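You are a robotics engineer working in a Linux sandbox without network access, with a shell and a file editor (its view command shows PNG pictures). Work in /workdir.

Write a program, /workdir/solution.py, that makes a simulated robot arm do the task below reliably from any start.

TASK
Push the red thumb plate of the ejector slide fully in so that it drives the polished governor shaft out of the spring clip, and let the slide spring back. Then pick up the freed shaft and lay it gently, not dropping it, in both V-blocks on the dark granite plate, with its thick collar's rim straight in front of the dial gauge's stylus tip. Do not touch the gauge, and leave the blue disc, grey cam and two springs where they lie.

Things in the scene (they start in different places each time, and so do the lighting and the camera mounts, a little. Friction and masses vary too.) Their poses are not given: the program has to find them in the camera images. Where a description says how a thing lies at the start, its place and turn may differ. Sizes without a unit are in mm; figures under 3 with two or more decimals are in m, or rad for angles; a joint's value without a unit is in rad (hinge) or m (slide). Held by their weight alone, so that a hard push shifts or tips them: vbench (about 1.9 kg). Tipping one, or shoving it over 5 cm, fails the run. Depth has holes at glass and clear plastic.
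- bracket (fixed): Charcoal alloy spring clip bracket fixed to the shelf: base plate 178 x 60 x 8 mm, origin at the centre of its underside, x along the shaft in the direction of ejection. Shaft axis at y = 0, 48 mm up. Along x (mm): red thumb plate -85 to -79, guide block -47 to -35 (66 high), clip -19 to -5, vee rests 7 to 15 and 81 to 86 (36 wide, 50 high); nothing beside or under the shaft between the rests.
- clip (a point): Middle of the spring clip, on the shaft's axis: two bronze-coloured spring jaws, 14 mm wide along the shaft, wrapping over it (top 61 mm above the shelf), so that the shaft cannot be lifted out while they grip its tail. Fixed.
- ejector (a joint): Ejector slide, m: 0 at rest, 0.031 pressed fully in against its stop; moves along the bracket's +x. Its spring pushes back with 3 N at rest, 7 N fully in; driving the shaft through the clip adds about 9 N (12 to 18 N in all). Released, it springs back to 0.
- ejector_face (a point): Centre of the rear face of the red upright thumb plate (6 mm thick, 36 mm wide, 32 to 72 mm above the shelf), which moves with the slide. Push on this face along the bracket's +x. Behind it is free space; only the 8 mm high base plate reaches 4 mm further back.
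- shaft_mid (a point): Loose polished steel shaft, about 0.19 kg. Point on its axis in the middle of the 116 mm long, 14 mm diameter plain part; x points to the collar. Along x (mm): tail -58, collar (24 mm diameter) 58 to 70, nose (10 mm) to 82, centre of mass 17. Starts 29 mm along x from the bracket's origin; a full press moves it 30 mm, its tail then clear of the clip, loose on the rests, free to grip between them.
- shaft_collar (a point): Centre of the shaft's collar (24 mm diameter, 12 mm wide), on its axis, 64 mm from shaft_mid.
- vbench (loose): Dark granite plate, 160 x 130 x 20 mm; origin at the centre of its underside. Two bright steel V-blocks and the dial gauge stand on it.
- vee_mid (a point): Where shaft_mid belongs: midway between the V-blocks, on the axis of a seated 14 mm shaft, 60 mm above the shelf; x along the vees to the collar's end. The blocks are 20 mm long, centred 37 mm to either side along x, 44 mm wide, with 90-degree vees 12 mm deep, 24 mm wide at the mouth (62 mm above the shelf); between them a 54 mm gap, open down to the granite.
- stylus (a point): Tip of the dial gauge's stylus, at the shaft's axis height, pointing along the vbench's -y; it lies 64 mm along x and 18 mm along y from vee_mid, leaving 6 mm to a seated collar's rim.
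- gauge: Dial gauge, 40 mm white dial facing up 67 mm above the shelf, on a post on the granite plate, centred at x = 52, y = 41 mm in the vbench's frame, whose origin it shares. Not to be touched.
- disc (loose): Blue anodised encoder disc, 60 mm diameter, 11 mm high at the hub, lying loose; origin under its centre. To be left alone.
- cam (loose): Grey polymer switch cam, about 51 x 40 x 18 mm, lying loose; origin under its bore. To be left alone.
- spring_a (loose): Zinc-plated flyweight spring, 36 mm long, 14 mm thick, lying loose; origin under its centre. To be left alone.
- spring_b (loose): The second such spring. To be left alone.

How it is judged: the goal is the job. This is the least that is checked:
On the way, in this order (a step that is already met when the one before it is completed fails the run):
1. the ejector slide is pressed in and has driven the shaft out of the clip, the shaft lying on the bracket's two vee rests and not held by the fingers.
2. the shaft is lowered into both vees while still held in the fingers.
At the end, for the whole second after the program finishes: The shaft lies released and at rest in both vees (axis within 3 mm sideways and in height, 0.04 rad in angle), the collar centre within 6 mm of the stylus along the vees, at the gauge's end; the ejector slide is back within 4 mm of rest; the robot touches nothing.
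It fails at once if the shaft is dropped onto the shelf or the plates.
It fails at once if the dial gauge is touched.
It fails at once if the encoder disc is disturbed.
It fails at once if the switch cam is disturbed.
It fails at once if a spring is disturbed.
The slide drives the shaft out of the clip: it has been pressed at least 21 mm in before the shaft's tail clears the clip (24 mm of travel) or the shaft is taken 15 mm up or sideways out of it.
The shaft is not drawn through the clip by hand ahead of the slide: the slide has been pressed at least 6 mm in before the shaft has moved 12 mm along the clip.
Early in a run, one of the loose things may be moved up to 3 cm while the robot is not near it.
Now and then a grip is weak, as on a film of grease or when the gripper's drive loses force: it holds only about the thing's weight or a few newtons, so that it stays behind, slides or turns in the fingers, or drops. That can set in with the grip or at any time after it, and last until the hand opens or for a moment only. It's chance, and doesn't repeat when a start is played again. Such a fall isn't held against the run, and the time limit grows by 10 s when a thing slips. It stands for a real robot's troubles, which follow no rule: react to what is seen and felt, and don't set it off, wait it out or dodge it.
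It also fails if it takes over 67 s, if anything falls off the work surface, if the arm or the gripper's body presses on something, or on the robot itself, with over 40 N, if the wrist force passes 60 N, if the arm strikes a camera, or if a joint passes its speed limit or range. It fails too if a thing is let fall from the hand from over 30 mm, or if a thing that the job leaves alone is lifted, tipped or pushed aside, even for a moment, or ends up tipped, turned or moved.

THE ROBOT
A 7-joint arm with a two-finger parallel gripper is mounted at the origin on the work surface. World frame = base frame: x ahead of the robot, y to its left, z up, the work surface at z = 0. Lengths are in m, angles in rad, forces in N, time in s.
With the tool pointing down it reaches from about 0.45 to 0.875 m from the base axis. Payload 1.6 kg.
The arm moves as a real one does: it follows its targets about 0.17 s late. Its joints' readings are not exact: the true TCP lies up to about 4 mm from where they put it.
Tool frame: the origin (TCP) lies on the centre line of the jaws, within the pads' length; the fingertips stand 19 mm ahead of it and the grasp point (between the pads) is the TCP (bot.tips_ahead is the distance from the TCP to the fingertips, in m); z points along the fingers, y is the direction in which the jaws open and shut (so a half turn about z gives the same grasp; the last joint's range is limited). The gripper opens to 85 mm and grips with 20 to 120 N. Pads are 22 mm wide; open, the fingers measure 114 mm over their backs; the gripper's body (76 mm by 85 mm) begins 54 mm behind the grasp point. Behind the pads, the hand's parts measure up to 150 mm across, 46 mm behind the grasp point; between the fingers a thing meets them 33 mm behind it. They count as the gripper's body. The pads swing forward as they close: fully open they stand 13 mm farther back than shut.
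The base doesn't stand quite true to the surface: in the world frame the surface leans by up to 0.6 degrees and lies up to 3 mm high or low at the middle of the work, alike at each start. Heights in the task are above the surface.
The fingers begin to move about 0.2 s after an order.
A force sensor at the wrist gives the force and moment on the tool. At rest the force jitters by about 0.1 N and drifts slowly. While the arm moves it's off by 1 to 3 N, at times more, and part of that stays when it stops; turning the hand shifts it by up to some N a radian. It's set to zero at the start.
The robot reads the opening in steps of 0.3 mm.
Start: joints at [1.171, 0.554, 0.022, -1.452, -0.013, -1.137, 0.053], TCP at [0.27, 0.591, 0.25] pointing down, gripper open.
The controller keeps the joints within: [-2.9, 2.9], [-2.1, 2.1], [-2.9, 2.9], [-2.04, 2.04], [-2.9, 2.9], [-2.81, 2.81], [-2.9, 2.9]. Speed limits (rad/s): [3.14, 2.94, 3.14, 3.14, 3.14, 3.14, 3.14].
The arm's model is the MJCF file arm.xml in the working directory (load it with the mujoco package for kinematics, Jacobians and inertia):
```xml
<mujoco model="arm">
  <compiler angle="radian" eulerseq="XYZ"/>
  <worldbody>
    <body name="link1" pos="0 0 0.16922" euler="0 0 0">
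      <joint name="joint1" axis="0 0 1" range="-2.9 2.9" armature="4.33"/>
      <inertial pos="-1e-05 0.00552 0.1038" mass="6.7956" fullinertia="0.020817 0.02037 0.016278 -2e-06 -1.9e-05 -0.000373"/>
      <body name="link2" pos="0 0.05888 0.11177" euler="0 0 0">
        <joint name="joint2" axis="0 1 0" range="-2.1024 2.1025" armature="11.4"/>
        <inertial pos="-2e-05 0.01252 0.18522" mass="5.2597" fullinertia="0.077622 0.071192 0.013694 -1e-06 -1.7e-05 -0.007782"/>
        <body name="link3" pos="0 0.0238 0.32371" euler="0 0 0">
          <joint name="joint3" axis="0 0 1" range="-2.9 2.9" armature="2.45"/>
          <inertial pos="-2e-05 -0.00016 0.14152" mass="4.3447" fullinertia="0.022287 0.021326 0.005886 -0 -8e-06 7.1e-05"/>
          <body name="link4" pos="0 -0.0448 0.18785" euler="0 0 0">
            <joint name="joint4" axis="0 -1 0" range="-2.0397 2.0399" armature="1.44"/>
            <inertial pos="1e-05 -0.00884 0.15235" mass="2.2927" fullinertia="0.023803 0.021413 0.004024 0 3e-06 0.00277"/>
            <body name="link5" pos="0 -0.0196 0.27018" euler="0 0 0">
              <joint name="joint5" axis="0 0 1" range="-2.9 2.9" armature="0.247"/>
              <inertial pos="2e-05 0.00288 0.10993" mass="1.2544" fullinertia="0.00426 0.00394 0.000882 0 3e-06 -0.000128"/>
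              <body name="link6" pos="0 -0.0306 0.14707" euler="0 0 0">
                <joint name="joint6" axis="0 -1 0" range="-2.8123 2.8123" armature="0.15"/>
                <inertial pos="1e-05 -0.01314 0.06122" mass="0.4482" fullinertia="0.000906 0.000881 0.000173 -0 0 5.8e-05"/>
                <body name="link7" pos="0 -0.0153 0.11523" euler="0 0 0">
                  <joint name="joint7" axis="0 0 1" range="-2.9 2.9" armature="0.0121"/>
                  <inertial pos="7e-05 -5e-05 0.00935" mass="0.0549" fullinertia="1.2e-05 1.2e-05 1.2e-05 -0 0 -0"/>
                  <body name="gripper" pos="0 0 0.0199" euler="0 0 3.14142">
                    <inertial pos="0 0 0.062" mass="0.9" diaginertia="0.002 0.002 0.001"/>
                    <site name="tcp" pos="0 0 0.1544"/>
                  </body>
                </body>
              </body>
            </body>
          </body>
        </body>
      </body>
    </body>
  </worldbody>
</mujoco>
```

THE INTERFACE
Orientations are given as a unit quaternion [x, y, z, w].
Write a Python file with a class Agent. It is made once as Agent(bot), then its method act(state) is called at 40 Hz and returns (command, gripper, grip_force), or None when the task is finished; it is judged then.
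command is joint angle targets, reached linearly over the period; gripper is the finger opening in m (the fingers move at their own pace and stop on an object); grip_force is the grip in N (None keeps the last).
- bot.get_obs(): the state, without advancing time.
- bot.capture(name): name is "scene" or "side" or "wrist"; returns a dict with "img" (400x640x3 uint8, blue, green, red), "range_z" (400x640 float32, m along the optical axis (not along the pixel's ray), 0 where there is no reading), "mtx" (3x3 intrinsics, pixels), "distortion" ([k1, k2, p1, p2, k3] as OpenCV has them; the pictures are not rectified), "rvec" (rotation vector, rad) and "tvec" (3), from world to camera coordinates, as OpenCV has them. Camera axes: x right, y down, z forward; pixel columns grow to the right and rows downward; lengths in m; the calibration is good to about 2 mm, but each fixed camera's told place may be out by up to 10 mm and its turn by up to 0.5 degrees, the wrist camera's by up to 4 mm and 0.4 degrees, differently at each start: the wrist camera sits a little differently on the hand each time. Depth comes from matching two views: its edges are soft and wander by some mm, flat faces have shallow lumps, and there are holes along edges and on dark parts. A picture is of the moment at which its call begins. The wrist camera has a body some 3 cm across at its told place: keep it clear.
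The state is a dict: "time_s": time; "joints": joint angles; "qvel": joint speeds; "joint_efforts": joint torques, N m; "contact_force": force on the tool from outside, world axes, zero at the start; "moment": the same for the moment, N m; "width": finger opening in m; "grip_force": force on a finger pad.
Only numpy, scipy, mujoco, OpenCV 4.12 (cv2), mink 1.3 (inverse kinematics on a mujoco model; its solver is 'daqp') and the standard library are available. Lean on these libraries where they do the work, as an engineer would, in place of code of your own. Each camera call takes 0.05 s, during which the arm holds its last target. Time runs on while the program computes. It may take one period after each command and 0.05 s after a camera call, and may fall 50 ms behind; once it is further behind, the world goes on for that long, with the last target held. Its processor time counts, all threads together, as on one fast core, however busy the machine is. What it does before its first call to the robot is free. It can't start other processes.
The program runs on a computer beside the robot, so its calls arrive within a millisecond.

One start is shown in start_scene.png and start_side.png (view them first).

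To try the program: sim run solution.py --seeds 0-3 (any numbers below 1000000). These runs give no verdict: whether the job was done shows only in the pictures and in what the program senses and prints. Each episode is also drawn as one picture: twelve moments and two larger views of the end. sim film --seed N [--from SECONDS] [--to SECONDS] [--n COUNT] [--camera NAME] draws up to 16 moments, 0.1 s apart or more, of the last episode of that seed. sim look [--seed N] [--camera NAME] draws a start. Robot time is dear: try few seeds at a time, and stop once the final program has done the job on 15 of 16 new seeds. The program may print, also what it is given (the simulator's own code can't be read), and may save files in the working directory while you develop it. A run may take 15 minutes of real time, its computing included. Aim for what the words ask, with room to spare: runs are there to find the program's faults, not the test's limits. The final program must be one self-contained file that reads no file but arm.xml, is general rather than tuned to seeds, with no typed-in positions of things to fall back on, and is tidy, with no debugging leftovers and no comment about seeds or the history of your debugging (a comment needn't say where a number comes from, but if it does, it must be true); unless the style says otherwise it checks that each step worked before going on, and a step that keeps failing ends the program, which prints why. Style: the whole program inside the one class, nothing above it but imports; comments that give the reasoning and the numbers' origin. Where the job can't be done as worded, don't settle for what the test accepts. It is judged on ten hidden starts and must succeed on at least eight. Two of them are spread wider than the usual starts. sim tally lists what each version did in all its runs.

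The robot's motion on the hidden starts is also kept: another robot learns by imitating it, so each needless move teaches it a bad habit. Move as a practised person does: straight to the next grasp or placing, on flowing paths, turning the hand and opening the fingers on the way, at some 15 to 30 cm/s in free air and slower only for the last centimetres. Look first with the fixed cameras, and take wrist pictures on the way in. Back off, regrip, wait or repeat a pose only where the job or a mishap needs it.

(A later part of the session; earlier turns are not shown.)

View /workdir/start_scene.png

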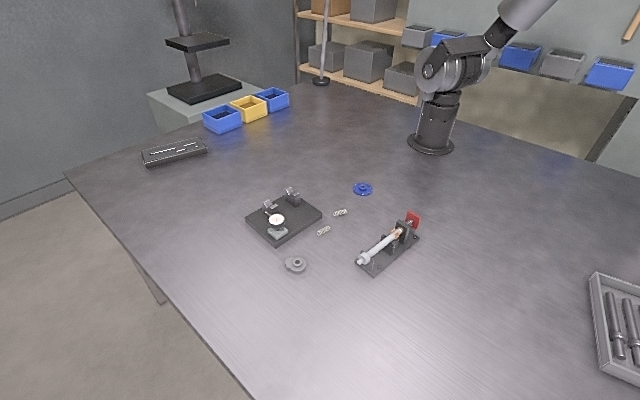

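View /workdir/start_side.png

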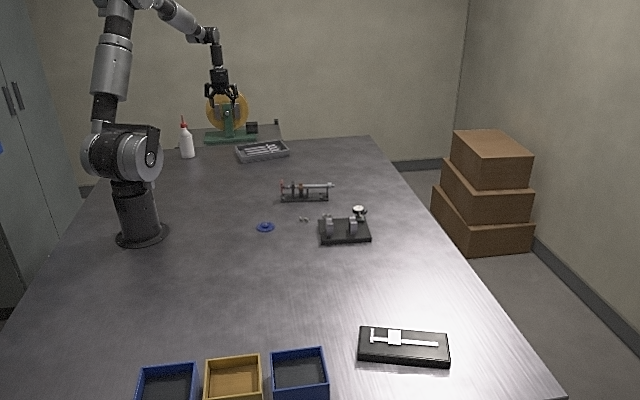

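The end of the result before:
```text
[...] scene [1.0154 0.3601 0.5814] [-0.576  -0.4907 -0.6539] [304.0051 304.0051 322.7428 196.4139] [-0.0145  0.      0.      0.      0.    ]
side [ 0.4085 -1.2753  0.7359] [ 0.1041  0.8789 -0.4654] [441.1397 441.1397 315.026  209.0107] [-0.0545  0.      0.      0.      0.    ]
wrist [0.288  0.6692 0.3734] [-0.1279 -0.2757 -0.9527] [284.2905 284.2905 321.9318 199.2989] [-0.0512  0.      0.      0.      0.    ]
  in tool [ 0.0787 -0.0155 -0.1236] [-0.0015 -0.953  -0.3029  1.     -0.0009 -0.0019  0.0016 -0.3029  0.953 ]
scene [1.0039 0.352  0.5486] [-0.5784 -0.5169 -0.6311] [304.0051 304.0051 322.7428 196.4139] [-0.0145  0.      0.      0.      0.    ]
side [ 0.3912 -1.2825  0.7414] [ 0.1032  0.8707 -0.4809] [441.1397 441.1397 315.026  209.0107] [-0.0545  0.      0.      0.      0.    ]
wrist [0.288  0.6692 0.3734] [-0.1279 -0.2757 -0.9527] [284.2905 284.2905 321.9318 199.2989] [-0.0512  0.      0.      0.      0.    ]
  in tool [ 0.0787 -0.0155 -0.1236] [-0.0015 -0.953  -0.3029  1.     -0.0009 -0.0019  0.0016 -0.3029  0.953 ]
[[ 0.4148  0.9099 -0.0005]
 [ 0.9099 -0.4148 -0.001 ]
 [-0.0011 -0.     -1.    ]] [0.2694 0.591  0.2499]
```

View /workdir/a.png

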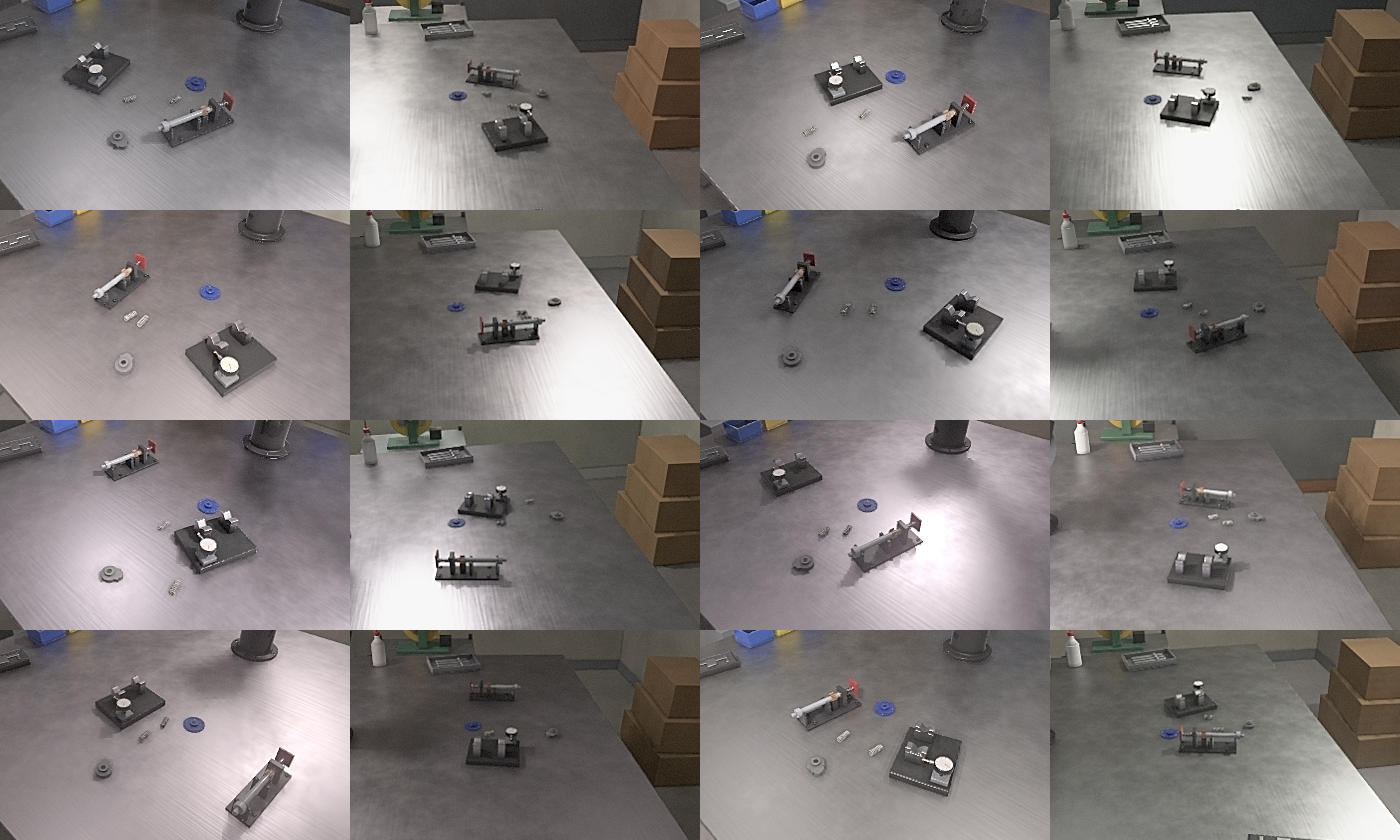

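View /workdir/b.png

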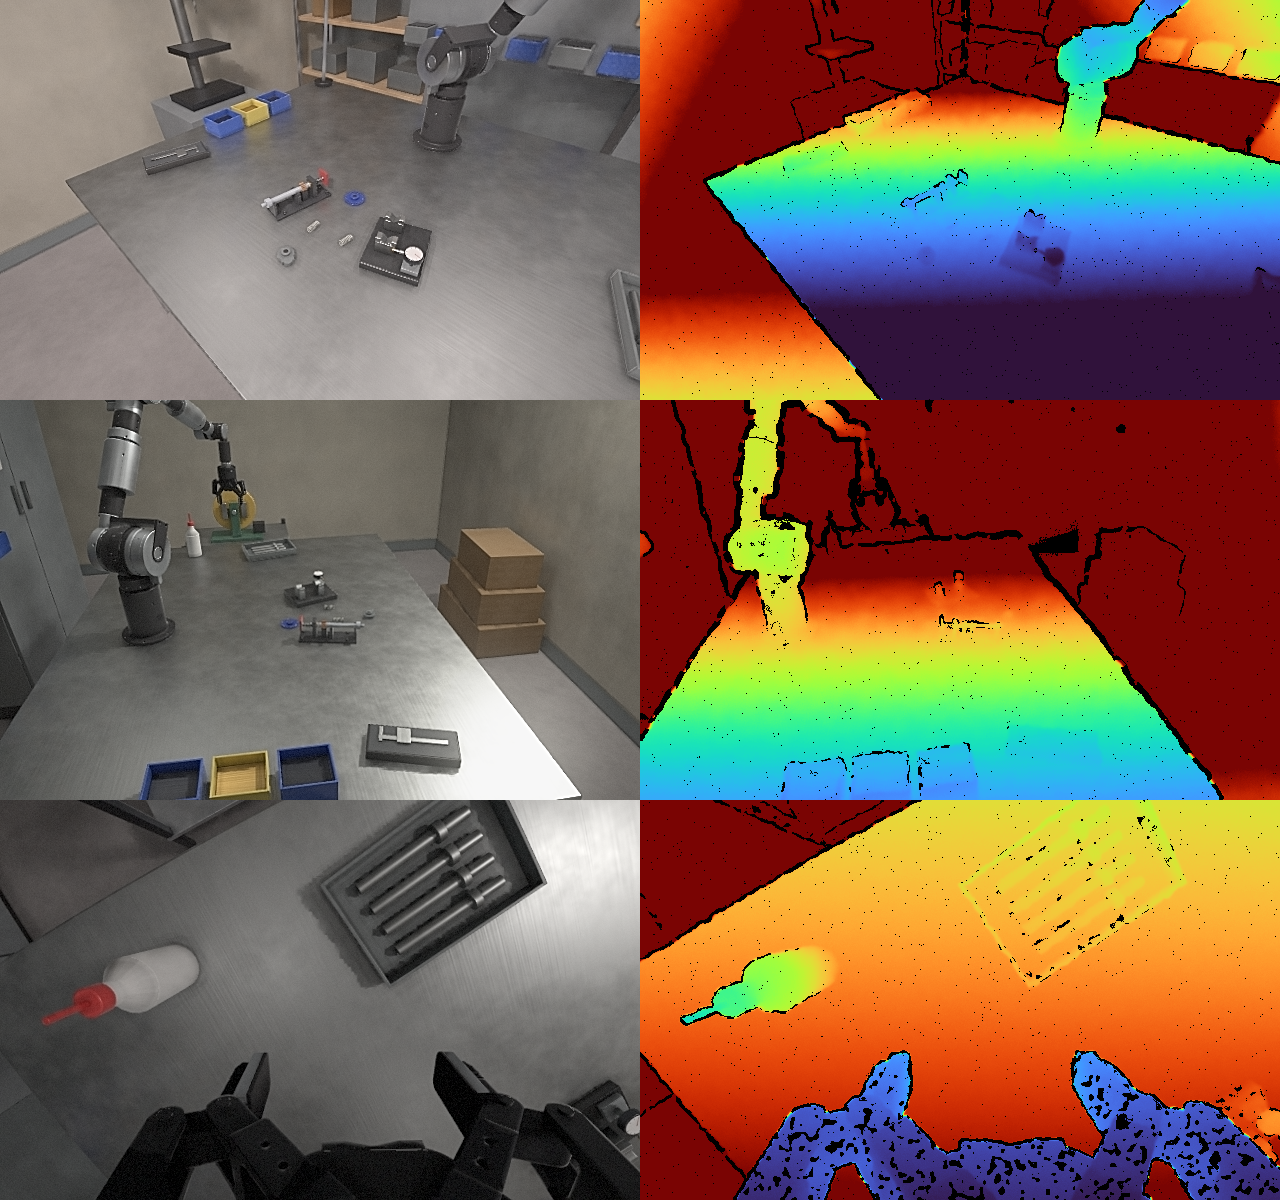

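```bash
cd /workdir; cat > lib.py <<'E'
import pickle,glob,numpy as np,cv2
np.set_printoptions(precision=4,suppress=True,linewidth=170)
def cloud(c):
    u,v=np.meshgrid(np.arange(640.),np.arange(400.))
    n=cv2.undistortPoints(np.stack([u,v],-1).reshape(-1,1,2),np.array(c['mtx']),np.array(c['distortion'])).reshape(400,640,2)
    z=c['range_z'];P=np.dstack([n*z[...,None],z]);R=cv2.Rodrigues(np.array(c['rvec']))[0]
    return (P-np.ravel(c['tvec']))@R, z>0
def dv(z,a,b): 
    o=cv2.applyColorMap(np.clip((z-a)/(b-a)*255,0,255).astype('u1'),cv2.COLORMAP_TURBO);o[z==0]=0;return o
def plane(P):
    k=np.abs(P[:,2])<.03
    for t in(.01,.006,.004,.004):
        A=np.c_[P[:,:2],np.ones(len(P))];w=np.linalg.lstsq(A[k],P[k,2],rcond=None)[0];r=P[:,2]-A@w;k=np.abs(r)<t
    return w,r[k].std()
E
cat > v1.py <<'E'
from lib import *
rows=[]
for f in sorted(glob.glob('data/p0*')):
    d=pickle.load(open(f,'rb'));row=[]
    for n in('scene','side','wrist'):
        P,ok=cloud(d[n]);P=P[ok]
        if n!='wrist':P=P[(P[:,0]>.3)&(P[:,0]<.95)&(abs(P[:,1])<.45)]
        w,s=plane(P);print(n,w,s,w@[.6,0,1],end=' | ')
        if n=='wrist':continue
        h=P[:,2]-P[:,:2]@w[:2]-w[2]
        H=np.zeros((325,450));o=np.argsort(h);H[((P[o,0]-.3)/.002).astype(int),((P[o,1]+.45)/.002).astype(int)]=h[o]
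        row.append(dv(H,-.01,.08))
    print();rows.append(np.hstack(row))
cv2.imwrite('a.png',np.vstack([np.hstack(rows[i:i+2]) for i in range(0,8,2)]))
E
python3 v1.py
```

View /workdir/a.png

```text
scene [-0.0027  0.005   0.0067] 0.001512654861942009 0.005035251461054869 | side [-0.007  -0.0007 -0.    ] 0.002004472756789046 -0.004193437586822005 | wrist [-0.0013  0.0052 -0.0029] 0.0011160438033023144 -0.0036614803601492667 | 
scene [ 0.0018  0.0059 -0.0108] 0.0015471474414009065 -0.009730770201716562 | side [ 0.0071 -0.0019 -0.0001] 0.002024701778859289 0.004146749405243859 | wrist [ 0.0074  0.0029 -0.0063] 0.0011179508954648563 -0.0018801405578180571 | 
scene [ 0.0047 -0.0039 -0.0084] 0.0015328475581549298 -0.005549678124315512 | side [ 0.0051 -0.0098 -0.0149] 0.0020150671065774675 -0.011809075937252785 | wrist [ 0.0008  0.0035 -0.0012] 0.0011273465834900787 -0.0006787933033197824 | 
scene [ 0.0035  0.0016 -0.0096] 0.0014652270916199032 -0.007482218599102512 | side [-0.003  -0.0056 -0.0079] 0.002037346556521077 -0.009696467733888488 | wrist [ 0.0022  0.0032 -0.0048] 0.0011235548900049837 -0.0035318979122543432 | 
scene [-0.001  -0.0052  0.0032] 0.001528190756623305 0.002588050233311678 | side [ 0.0038 -0.      0.0008] 0.002021068374516663 0.003031371179987418 | wrist [ 0.0052  0.004  -0.0069] 0.0011270101367448371 -0.0037778973402657233 | 
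scene [-0.0029 -0.0021  0.0079] 0.0015107445194581027 0.006173620025339701 | side [-0.0036 -0.0015  0.0036] 0.002065100980136677 0.0013965858034222065 | wrist [ 0.0021  0.003  -0.0078] 0.0011221410881589065 -0.006542243043121542 | 
scene [ 0.0067  0.0011 -0.0057] 0.001540523281564944 -0.0016464558975285565 | side [ 0.009  -0.0025 -0.0033] 0.0020555660013676256 0.0021471060172115015 | wrist [ 0.0015  0.0029 -0.0027] 0.0011302680958200696 -0.0017488527548837427 | 
scene [-0.002   0.0009  0.0028] 0.0014757358401613484 0.0015836137433620553 | side [ 0.0009 -0.0035 -0.0007] 0.0020523796585687924 -0.00019003650947056446 | wrist [ 0.0038 -0.     -0.0027] 0.001119731638839022 -0.0004306536531268469 |
```

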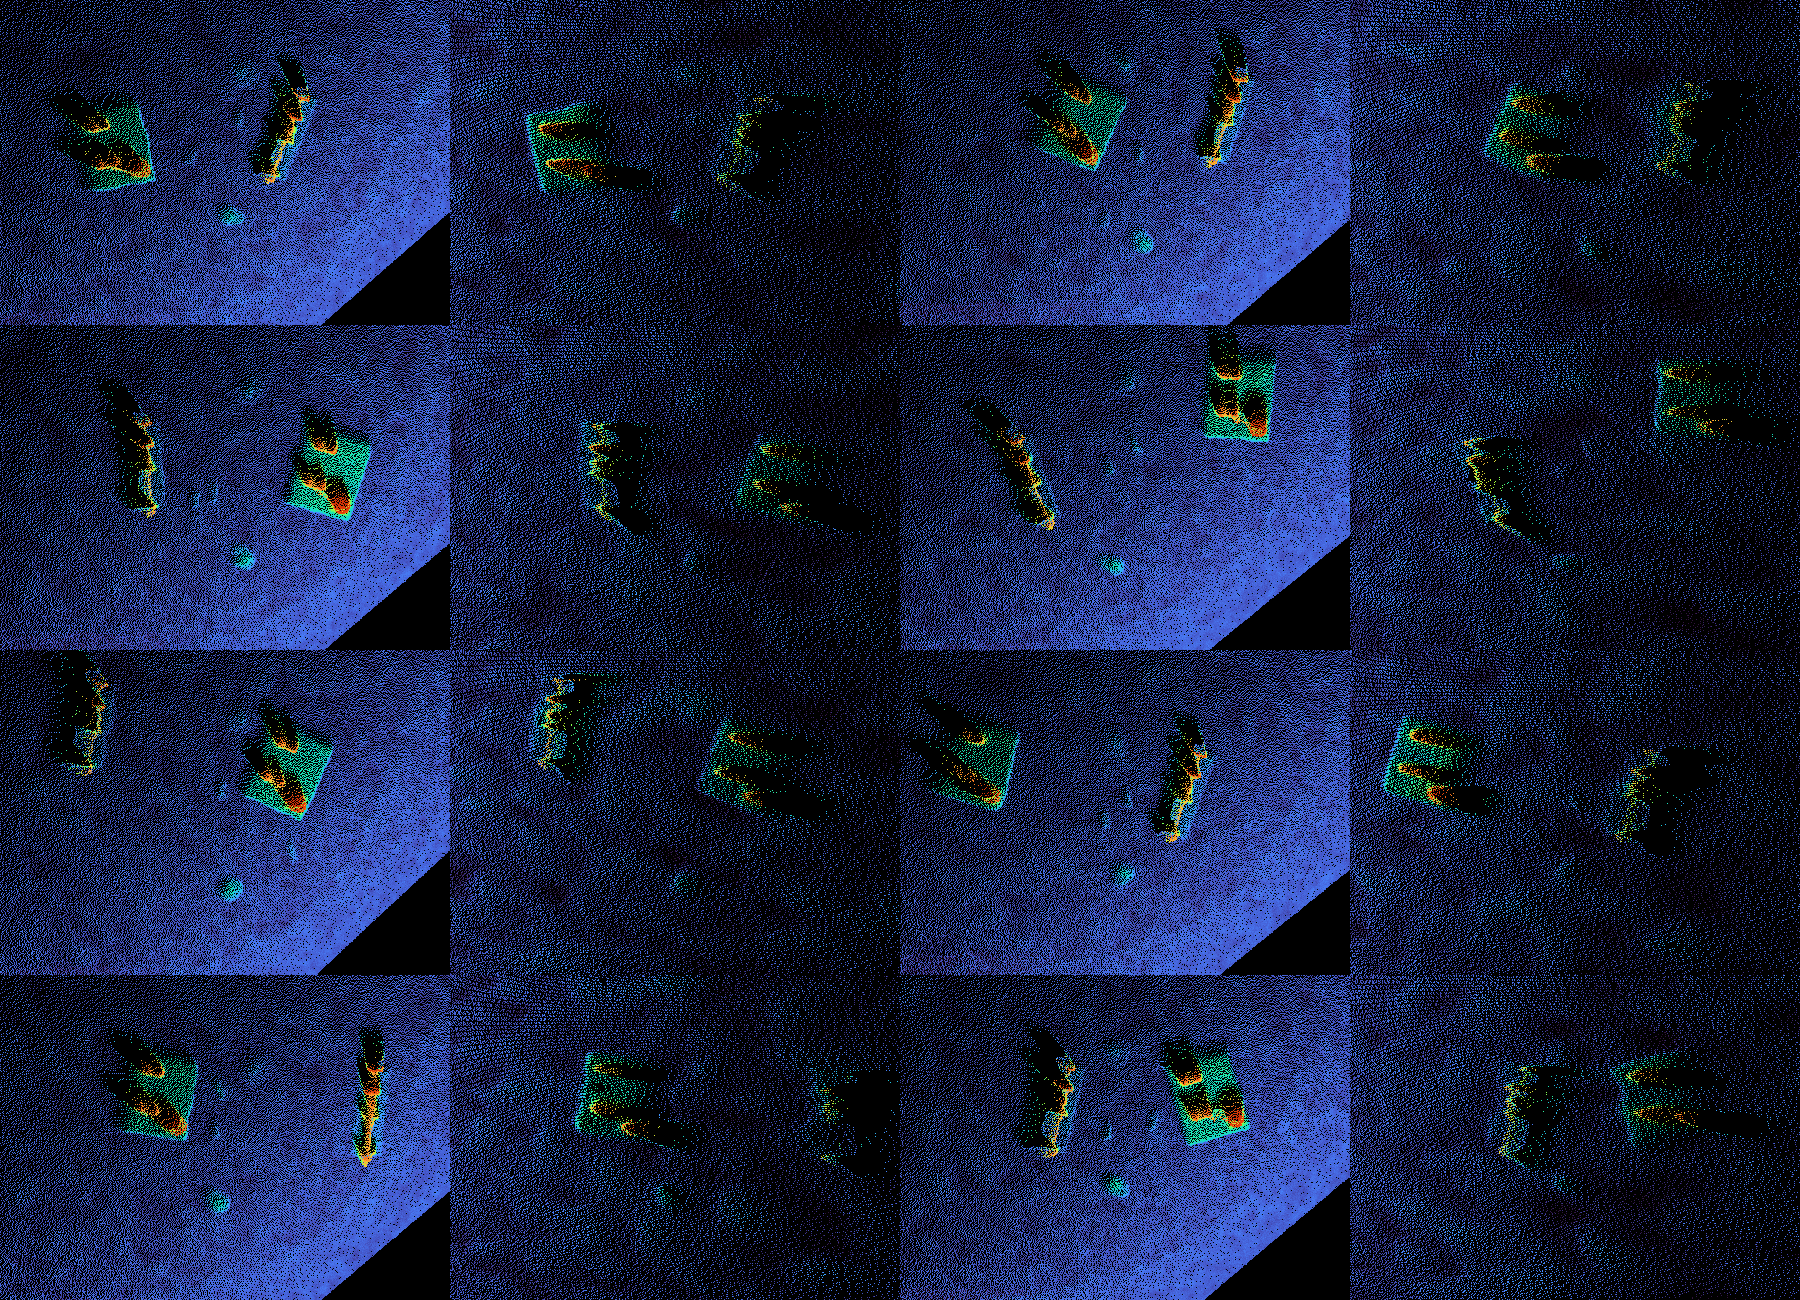

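```bash
cd /workdir; cat > probe1.py <<'E'
import numpy as np, pickle, time, cv2, mujoco, mink
from scipy.spatial.transform import Rotation as Rot
def cloud(c):
    u,v=np.meshgrid(np.arange(640.),np.arange(400.))
    n=cv2.undistortPoints(np.stack([u,v],-1).reshape(-1,1,2),np.array(c['mtx']),np.array(c['distortion'])).reshape(400,640,2)
    z=c['range_z'];P=np.dstack([n*z[...,None],z]);R=cv2.Rodrigues(np.array(c['rvec']))[0]
    return ((P-np.ravel(c['tvec']))@R)[z>0]
class Agent:
    def __init__(s,bot):
        s.bot=bot;s.m=mujoco.MjModel.from_xml_path('arm.xml');s.c=mink.Configuration(s.m);s.g=s.run();s.log=[];s.caps=[];s.w=.085
        s.t=mink.FrameTask('tcp','site',1,.3);s.po=mink.PostureTask(s.m,cost=[0,0,.02,0,0,0,0]);s.po.set_target(np.zeros(7));s.lim=[mink.ConfigurationLimit(s.m)]
    def act(s,st):
        s.st=st;r=next(s.g,None)
        if r is not None:s.log.append((st,r[0]))
        return r
    def ik(s,p):
        R=Rot.from_euler('ZYX',[p[3],0,np.pi]).as_matrix()
        s.t.set_target(mink.SE3.from_rotation_and_translation(mink.SO3.from_matrix(R),p[:3]))
        for i in range(3):s.c.integrate_inplace(mink.solve_ik(s.c,[s.t,s.po],1,'daqp',1e-6,limits=s.lim),1)
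        return s.c.q.copy(),s.w,40
    def go(s,p,T,mid=False):
        p=np.array(p);n=int(T*40)
        for i in range(1,n+1):
            u=i/n;yield s.ik(s.p+(p-s.p)*u**3*(10-15*u+6*u*u))
            if mid and i==int(n*.65):s.caps.append((s.bot.capture('wrist'),s.st))
        s.p=p
        for i in range(14):yield s.ik(p)
        s.caps.append((s.bot.capture('wrist'),s.st))
    def run(s):
        d={n:s.bot.capture(n) for n in('scene','side','wrist')};d['st']=s.st
        s.c.update(s.st['joints']);s.p=np.array([.2694,.591,.25,1.143])
        P=cloud(d['scene']);P=P[(P[:,0]>.3)&(P[:,0]<.95)&(abs(P[:,1])<.45)];P[:,2]-=np.median(P[:,2]);P=P[P[:,2]>.035]
        y0=(np.percentile(P[:,1],2)+np.percentile(P[:,1],98))/2
        for Q in(P[P[:,1]>y0],P[P[:,1]<y0]):
            c=Q.mean(0)
            yield from s.go([c[0]-.03,c[1],.19,0],2.4,True)
            yield from s.go([c[0]-.02,c[1],.125,0],.8)
            yield from s.go([c[0]-.02,c[1],.125,1.5],1.5)
            s.w=0.
        d['caps']=s.caps;d['log']=s.log
        pickle.dump(d,open('data/p1_%d.pkl'%time.time_ns(),'wb'))
E
sim run probe1.py --seeds 0-1
cat > v2.py <<'E'
from lib import *
d=pickle.load(open(sorted(glob.glob('data/p1*'))[0],'rb'))
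r=[]
for c,st in d['caps']:
    P,ok=cloud(c);r.append(np.hstack([c['img'],dv(P[...,2]*ok,-.01,.09)]))
cv2.imwrite('a.png',np.vstack(r[:4]));cv2.imwrite('b.png',np.vstack(r[4:]))
E
python3 v2.py
```

View /workdir/a.png

View /workdir/b.png

```text
seed 0: ran (13.35 s)
  peaks (forces smoothed over 0.04 s; joint_speed as a share of its limit): {'wrist_N': 1.34, 'joint_speed': 0.55}
seed 1: ran (13.35 s)
  peaks (forces smoothed over 0.04 s; joint_speed as a share of its limit): {'wrist_N': 1.17, 'joint_speed': 0.55}
seed 0 drawn, picture: /workdir/pics/film_10_0.png
seed 1 drawn, picture: /workdir/pics/film_10_1.png
2 run
```

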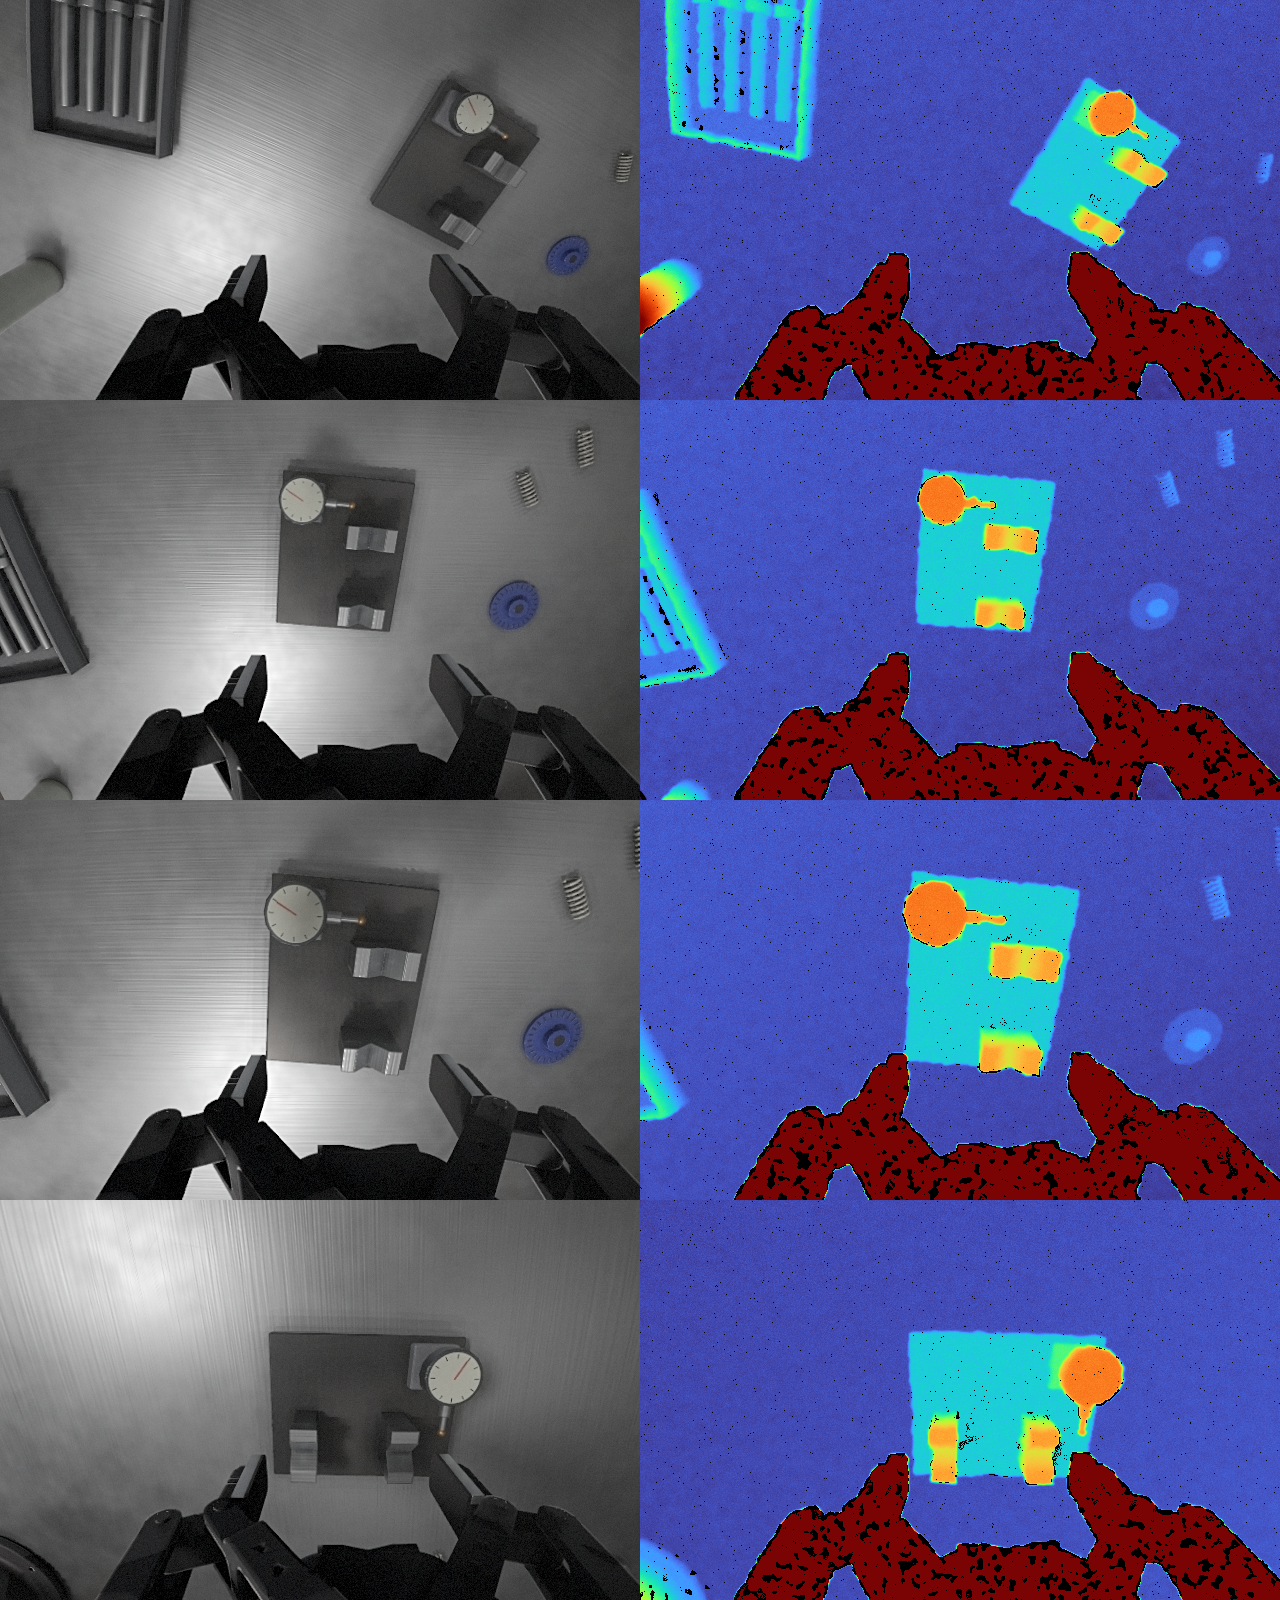

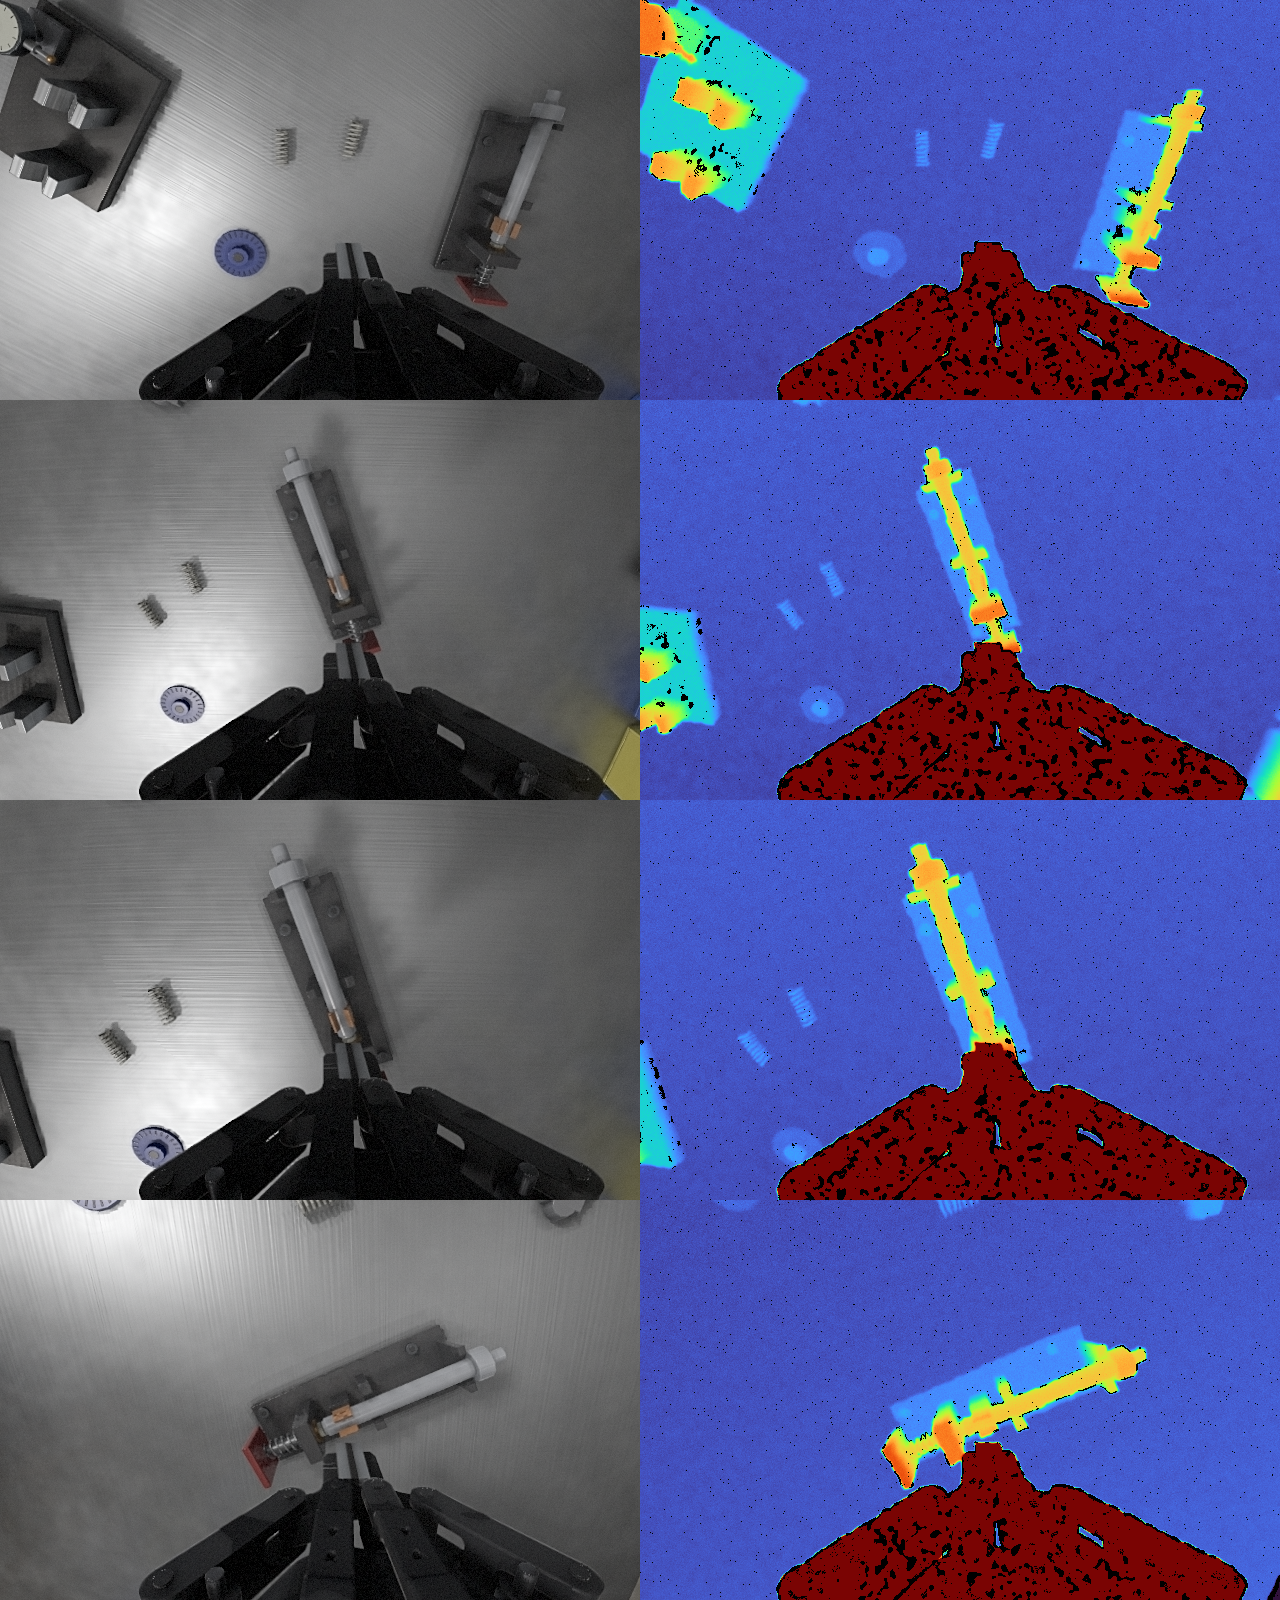

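```bash
cd /workdir; cat > v3.py <<'E'
from lib import *
import mujoco
from scipy.optimize import least_squares
def box(P,x0,x1,y0,y1,z0,z1):
    q=np.abs(P-[(x0+x1)/2,(y0+y1)/2,(z0+z1)/2])-[(x1-x0)/2,(y1-y0)/2,(z1-z0)/2]
    return np.linalg.norm(np.maximum(q,0),axis=1)+np.minimum(q.max(1),0)
def cyl(a,r,a0,a1,R):
    q=np.c_[abs(a-(a0+a1)/2)-(a1-a0)/2,r-R];return np.linalg.norm(np.maximum(q,0),axis=1)+np.minimum(q.max(1),0)
def bench(P):
    return np.min([box(P,-80,80,-65,65,0,20),cyl(P[:,2],np.hypot(P[:,0]-52,P[:,1]-41),53,67,20)],0)
def brk(P):
    r=np.hypot(P[:,1],P[:,2]-48)
    return np.min([box(P,-89,89,-30,30,0,8),box(P,-85,-79,-18,18,32,72),box(P,-47,-35,-18,18,0,66),box(P,7,15,-18,18,0,50),box(P,81,86,-18,18,0,50),cyl(P[:,0],r,-29,87,7),cyl(P[:,0],r,87,99,12),cyl(P[:,0],r,99,111,5)],0)
def loc(P,x):
    c,s=np.cos(x[3]),np.sin(x[3]);return (P-x[:3])@np.array([[c,-s,0],[s,c,0],[0,0,1]])
d=pickle.load(open(sorted(glob.glob('data/p1*'))[0],'rb'))
out=[]
for ids,f in(((1,2,3,0),bench),((5,6,7,4),brk)):
  x=None;row=[]
  for i in ids:
    P,ok=cloud(d['caps'][i][0]);P=P[ok];w,s=plane(P);P[:,2]-=P[:,:2]@w[:2]+w[2];P=P*1000;P=P[P[:,2]<90]
    if x is None:
        c=P[P[:,2]>45];c=c[np.hypot(*(c[:,:2]-np.median(c[:,:2],0)).T)<120].mean(0);x=np.array([c[0],c[1],0,0])
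    Q=P[(np.hypot(*(P[:,:2]-x[:2]).T)<130)&(P[:,2]>5)][::5]
    for sc in(5,1):x=least_squares(lambda x:f(loc(Q,x)),x,loss='cauchy',f_scale=sc,x_scale=[1,1,1,.01]).x
    print(x,w,s)
    L=loc(P,x);L=L[(abs(L[:,0])<119)&(abs(L[:,1])<74)];L=L[np.argsort(L[:,2])]
    H=np.zeros((300,480));H[(150-L[:,1]*2).astype(int),(240+L[:,0]*2).astype(int)]=L[:,2]
    S=np.zeros((180,480));k=L[:,2]>2;S[(179-L[k,2]*2).astype(int),(240+L[k,0]*2).astype(int)]=L[k,1]+80
    T=np.zeros((180,480));T[(179-L[k,2]*2).astype(int),(240+L[k,1]*2).astype(int)]=L[k,0]+120
    im=np.vstack([dv(H,-5,80),dv(S,0,160),dv(T,0,240)])
    for g in range(0,480,40):im[::3,g]=160
    for g in [30,70,110,150,190,230,270,479,439,399,359,659,619,579,539]:im[g,::3]=160
    row.append(im)
  out.append(np.hstack(row))
cv2.imwrite('a.png',np.vstack(out))
m=mujoco.MjModel.from_xml_path('arm.xml');dd=mujoco.MjData(m)
def fk(q):dd.qpos[:]=q;mujoco.mj_kinematics(m,dd);return dd.site_xpos[0].copy()*1000
for st,q in d['log'][:170:4]:print('%.3f'%st['time_s'],fk(q).round(1),fk(st['joints']).round(1),st['contact_force'].round(2))
print([ (round(st['time_s'],2),round(st['width'],4)) for st,q in d['log'][225:290:3]])
E
python3 v3.py
```

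View /workdir/a.png

```text
[468.4722 227.5736   0.1782  -0.0838] [ 0.005   0.0035 -0.0047] 0.0008478831936319585
[468.4273 227.4269   0.1068  -0.0996] [ 0.0048  0.0034 -0.0045] 0.0007884382127919139
[467.1808 224.6748   0.1697  -0.0927] [ 0.0032 -0.0013 -0.0028] 0.0007254382858542564
[442.4808 237.191    0.0838  -0.0942] [ 0.0037  0.004  -0.0048] 0.0009496198166201036
[ 606.4072 -178.8105    0.1235    0.3508] [ 0.0048  0.0003 -0.0033] 0.0008123200312435767
[ 606.3116 -178.3449    0.1546    0.3441] [ 0.0048  0.0005 -0.0032] 0.0007489385050277529
[ 605.2643 -182.1298    0.1261    0.3567] [ 0.0033 -0.0043 -0.0032] 0.0007317501767189398
[ 603.5999 -180.7544    0.1049    0.3564] [ 0.0038 -0.     -0.003 ] 0.0008067183098190325
0.000 [269.4 591.  250. ] [269.4 591.  249.9] [0. 0. 0.]
0.250 [269.6 590.5 249.9] [269.4 590.8 250. ] [-0.1   0.14 -0.53]
0.350 [270.6 588.4 249.6] [269.9 590.  250.7] [0.21 0.49 0.42]
0.450 [272.8 583.8 248.8] [270.5 589.7 250.8] [-0.12  0.72  0.52]
0.550 [276.4 576.  247.5] [270.4 588.1 249.1] [-0.03  0.92  0.36]
0.650 [281.8 564.6 245.6] [272.1 582.7 247.4] [-0.13  0.94 -0.59]
0.750 [288.7 549.7 243.1] [276.6 573.8 246.3] [-0.09  1.1  -1.32]
0.850 [297.3 531.3 240. ] [282.9 561.5 244.7] [-0.78  0.01 -0.04]
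0.950 [307.4 509.9 236.5] [290.5 545.9 242.4] [-0.33  0.55  0.07]
1.050 [318.7 485.7 232.4] [299.4 527.1 239.4] [-1.43 -0.08  0.86]
1.150 [330.9 459.6 228.1] [309.7 505.4 235.9] [-1.86 -0.44 -1.44]
1.250 [343.8 432.1 223.5] [321.2 481.2 232. ] [-0.88 -0.01  0.37]
1.350 [356.9 404.1 218.8] [333.5 455.1 227.8] [-1.34 -0.15  0.45]
1.450 [369.9 376.2 214.2] [346.4 427.7 223.3] [ 0.02  0.72 -0.54]
1.550 [382.5 349.3 209.7] [359.4 399.9 218.8] [-1.75  0.41  0.13]
1.650 [394.3 324.1 205.5] [372.4 372.3 214.2] [-2.58  1.03 -0.47]
1.800 [405.  301.3 201.7] [390.1 333.9 208. ] [-2.49 -0.67  0.8 ]
1.900 [414.4 281.3 198.4] [398.4 316.2 205. ] [-1.95  0.25  0.9 ]
2.000 [422.2 264.6 195.6] [407.2 297.3 201.7] [-2.48 -0.03 -0.38]
2.100 [428.3 251.5 193.4] [415.7 278.7 198.6] [-2.6  -0.12 -0.17]
2.200 [432.8 241.9 191.8] [423.1 262.7 195.9] [-1.91  0.16 -1.04]
2.300 [435.7 235.8 190.8] [429.  250.1 194.1] [-2.15  0.04  0.09]
2.400 [437.3 232.5 190.2] [433.3 241.3 192.9] [-2.67 -0.54  0.66]
2.500 [437.8 231.3 190. ] [435.9 235.6 191.7] [-2.92  0.13 -0.1 ]
2.600 [437.8 231.2 190. ] [437.2 232.6 190.8] [-3.18  0.17 -0.28]
2.700 [437.8 231.2 190. ] [437.7 231.5 190.3] [-3.24  0.03  0.07]
2.800 [437.8 231.2 190. ] [437.8 231.4 190.2] [-3.31  0.27 -0.18]
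2.900 [437.8 231.2 190. ] [437.7 231.5 190.1] [-3.35  0.28 -0.31]
3.050 [437.9 231.2 189.5] [437.8 231.4 190.1] [-3.32  0.2  -0.13]
3.150 [438.6 231.2 185.2] [437.8 231.4 189.9] [-3.23  0.39  0.14]
3.250 [440.1 231.2 175.3] [438.3 231.5 188.4] [-2.77  0.43 -0.12]
3.350 [442.3 231.2 161.3] [439.4 231.6 182.9] [-3.88 -0.52  0.33]
3.450 [444.6 231.2 146.3] [440.9 231.5 172.2] [-3.23  0.26  1.01]
3.550 [446.4 231.2 134. ] [442.8 231.3 158. ] [-3.13  0.47 -0.45]
3.650 [447.5 231.2 126.9] [444.5 231.1 143.7] [-3.22  0.05 -1.09]
3.750 [447.8 231.2 125. ] [445.9 230.9 132.6] [-2.1   0.29 -0.7 ]
3.850 [447.8 231.2 125. ] [446.9 230.9 126.8] [-2.92  0.29 -0.7 ]
3.950 [447.8 231.2 125. ] [447.5 231.1 125.5] [-3.21 -0.09 -0.08]
4.050 [447.8 231.2 125. ] [447.9 231.4 125.4] [-3.41  0.2   0.13]
4.150 [447.8 231.2 125. ] [447.9 231.4 125.4] [-3.18  0.11  0.08]
4.300 [447.8 231.2 125. ] [447.9 231.4 125.4] [-3.46  0.19  0.09]
4.400 [447.8 231.2 125. ] [447.9 231.4 125.4] [-3.44  0.1   0.18]
4.500 [447.8 231.2 125. ] [447.9 231.4 125.4] [-2.96 -0.06  0.42]
[(5.92, 0.0849), (6.0, 0.0849), (6.12, 0.0849), (6.2, 0.0849), (6.28, 0.0849), (6.35, 0.0795), (6.42, 0.0692), (6.5, 0.0586), (6.58, 0.0472), (6.65, 0.0358), (6.72, 0.0237), (6.8, 0.0117), (6.88, 0.0009), (6.95, 0.0), (7.03, 0.0), (7.1, 0.0), (7.17, 0.0), (7.25, 0.0), (7.33, 0.0), (7.4, 0.0), (7.47, 0.0), (7.55, 0.0)]
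```

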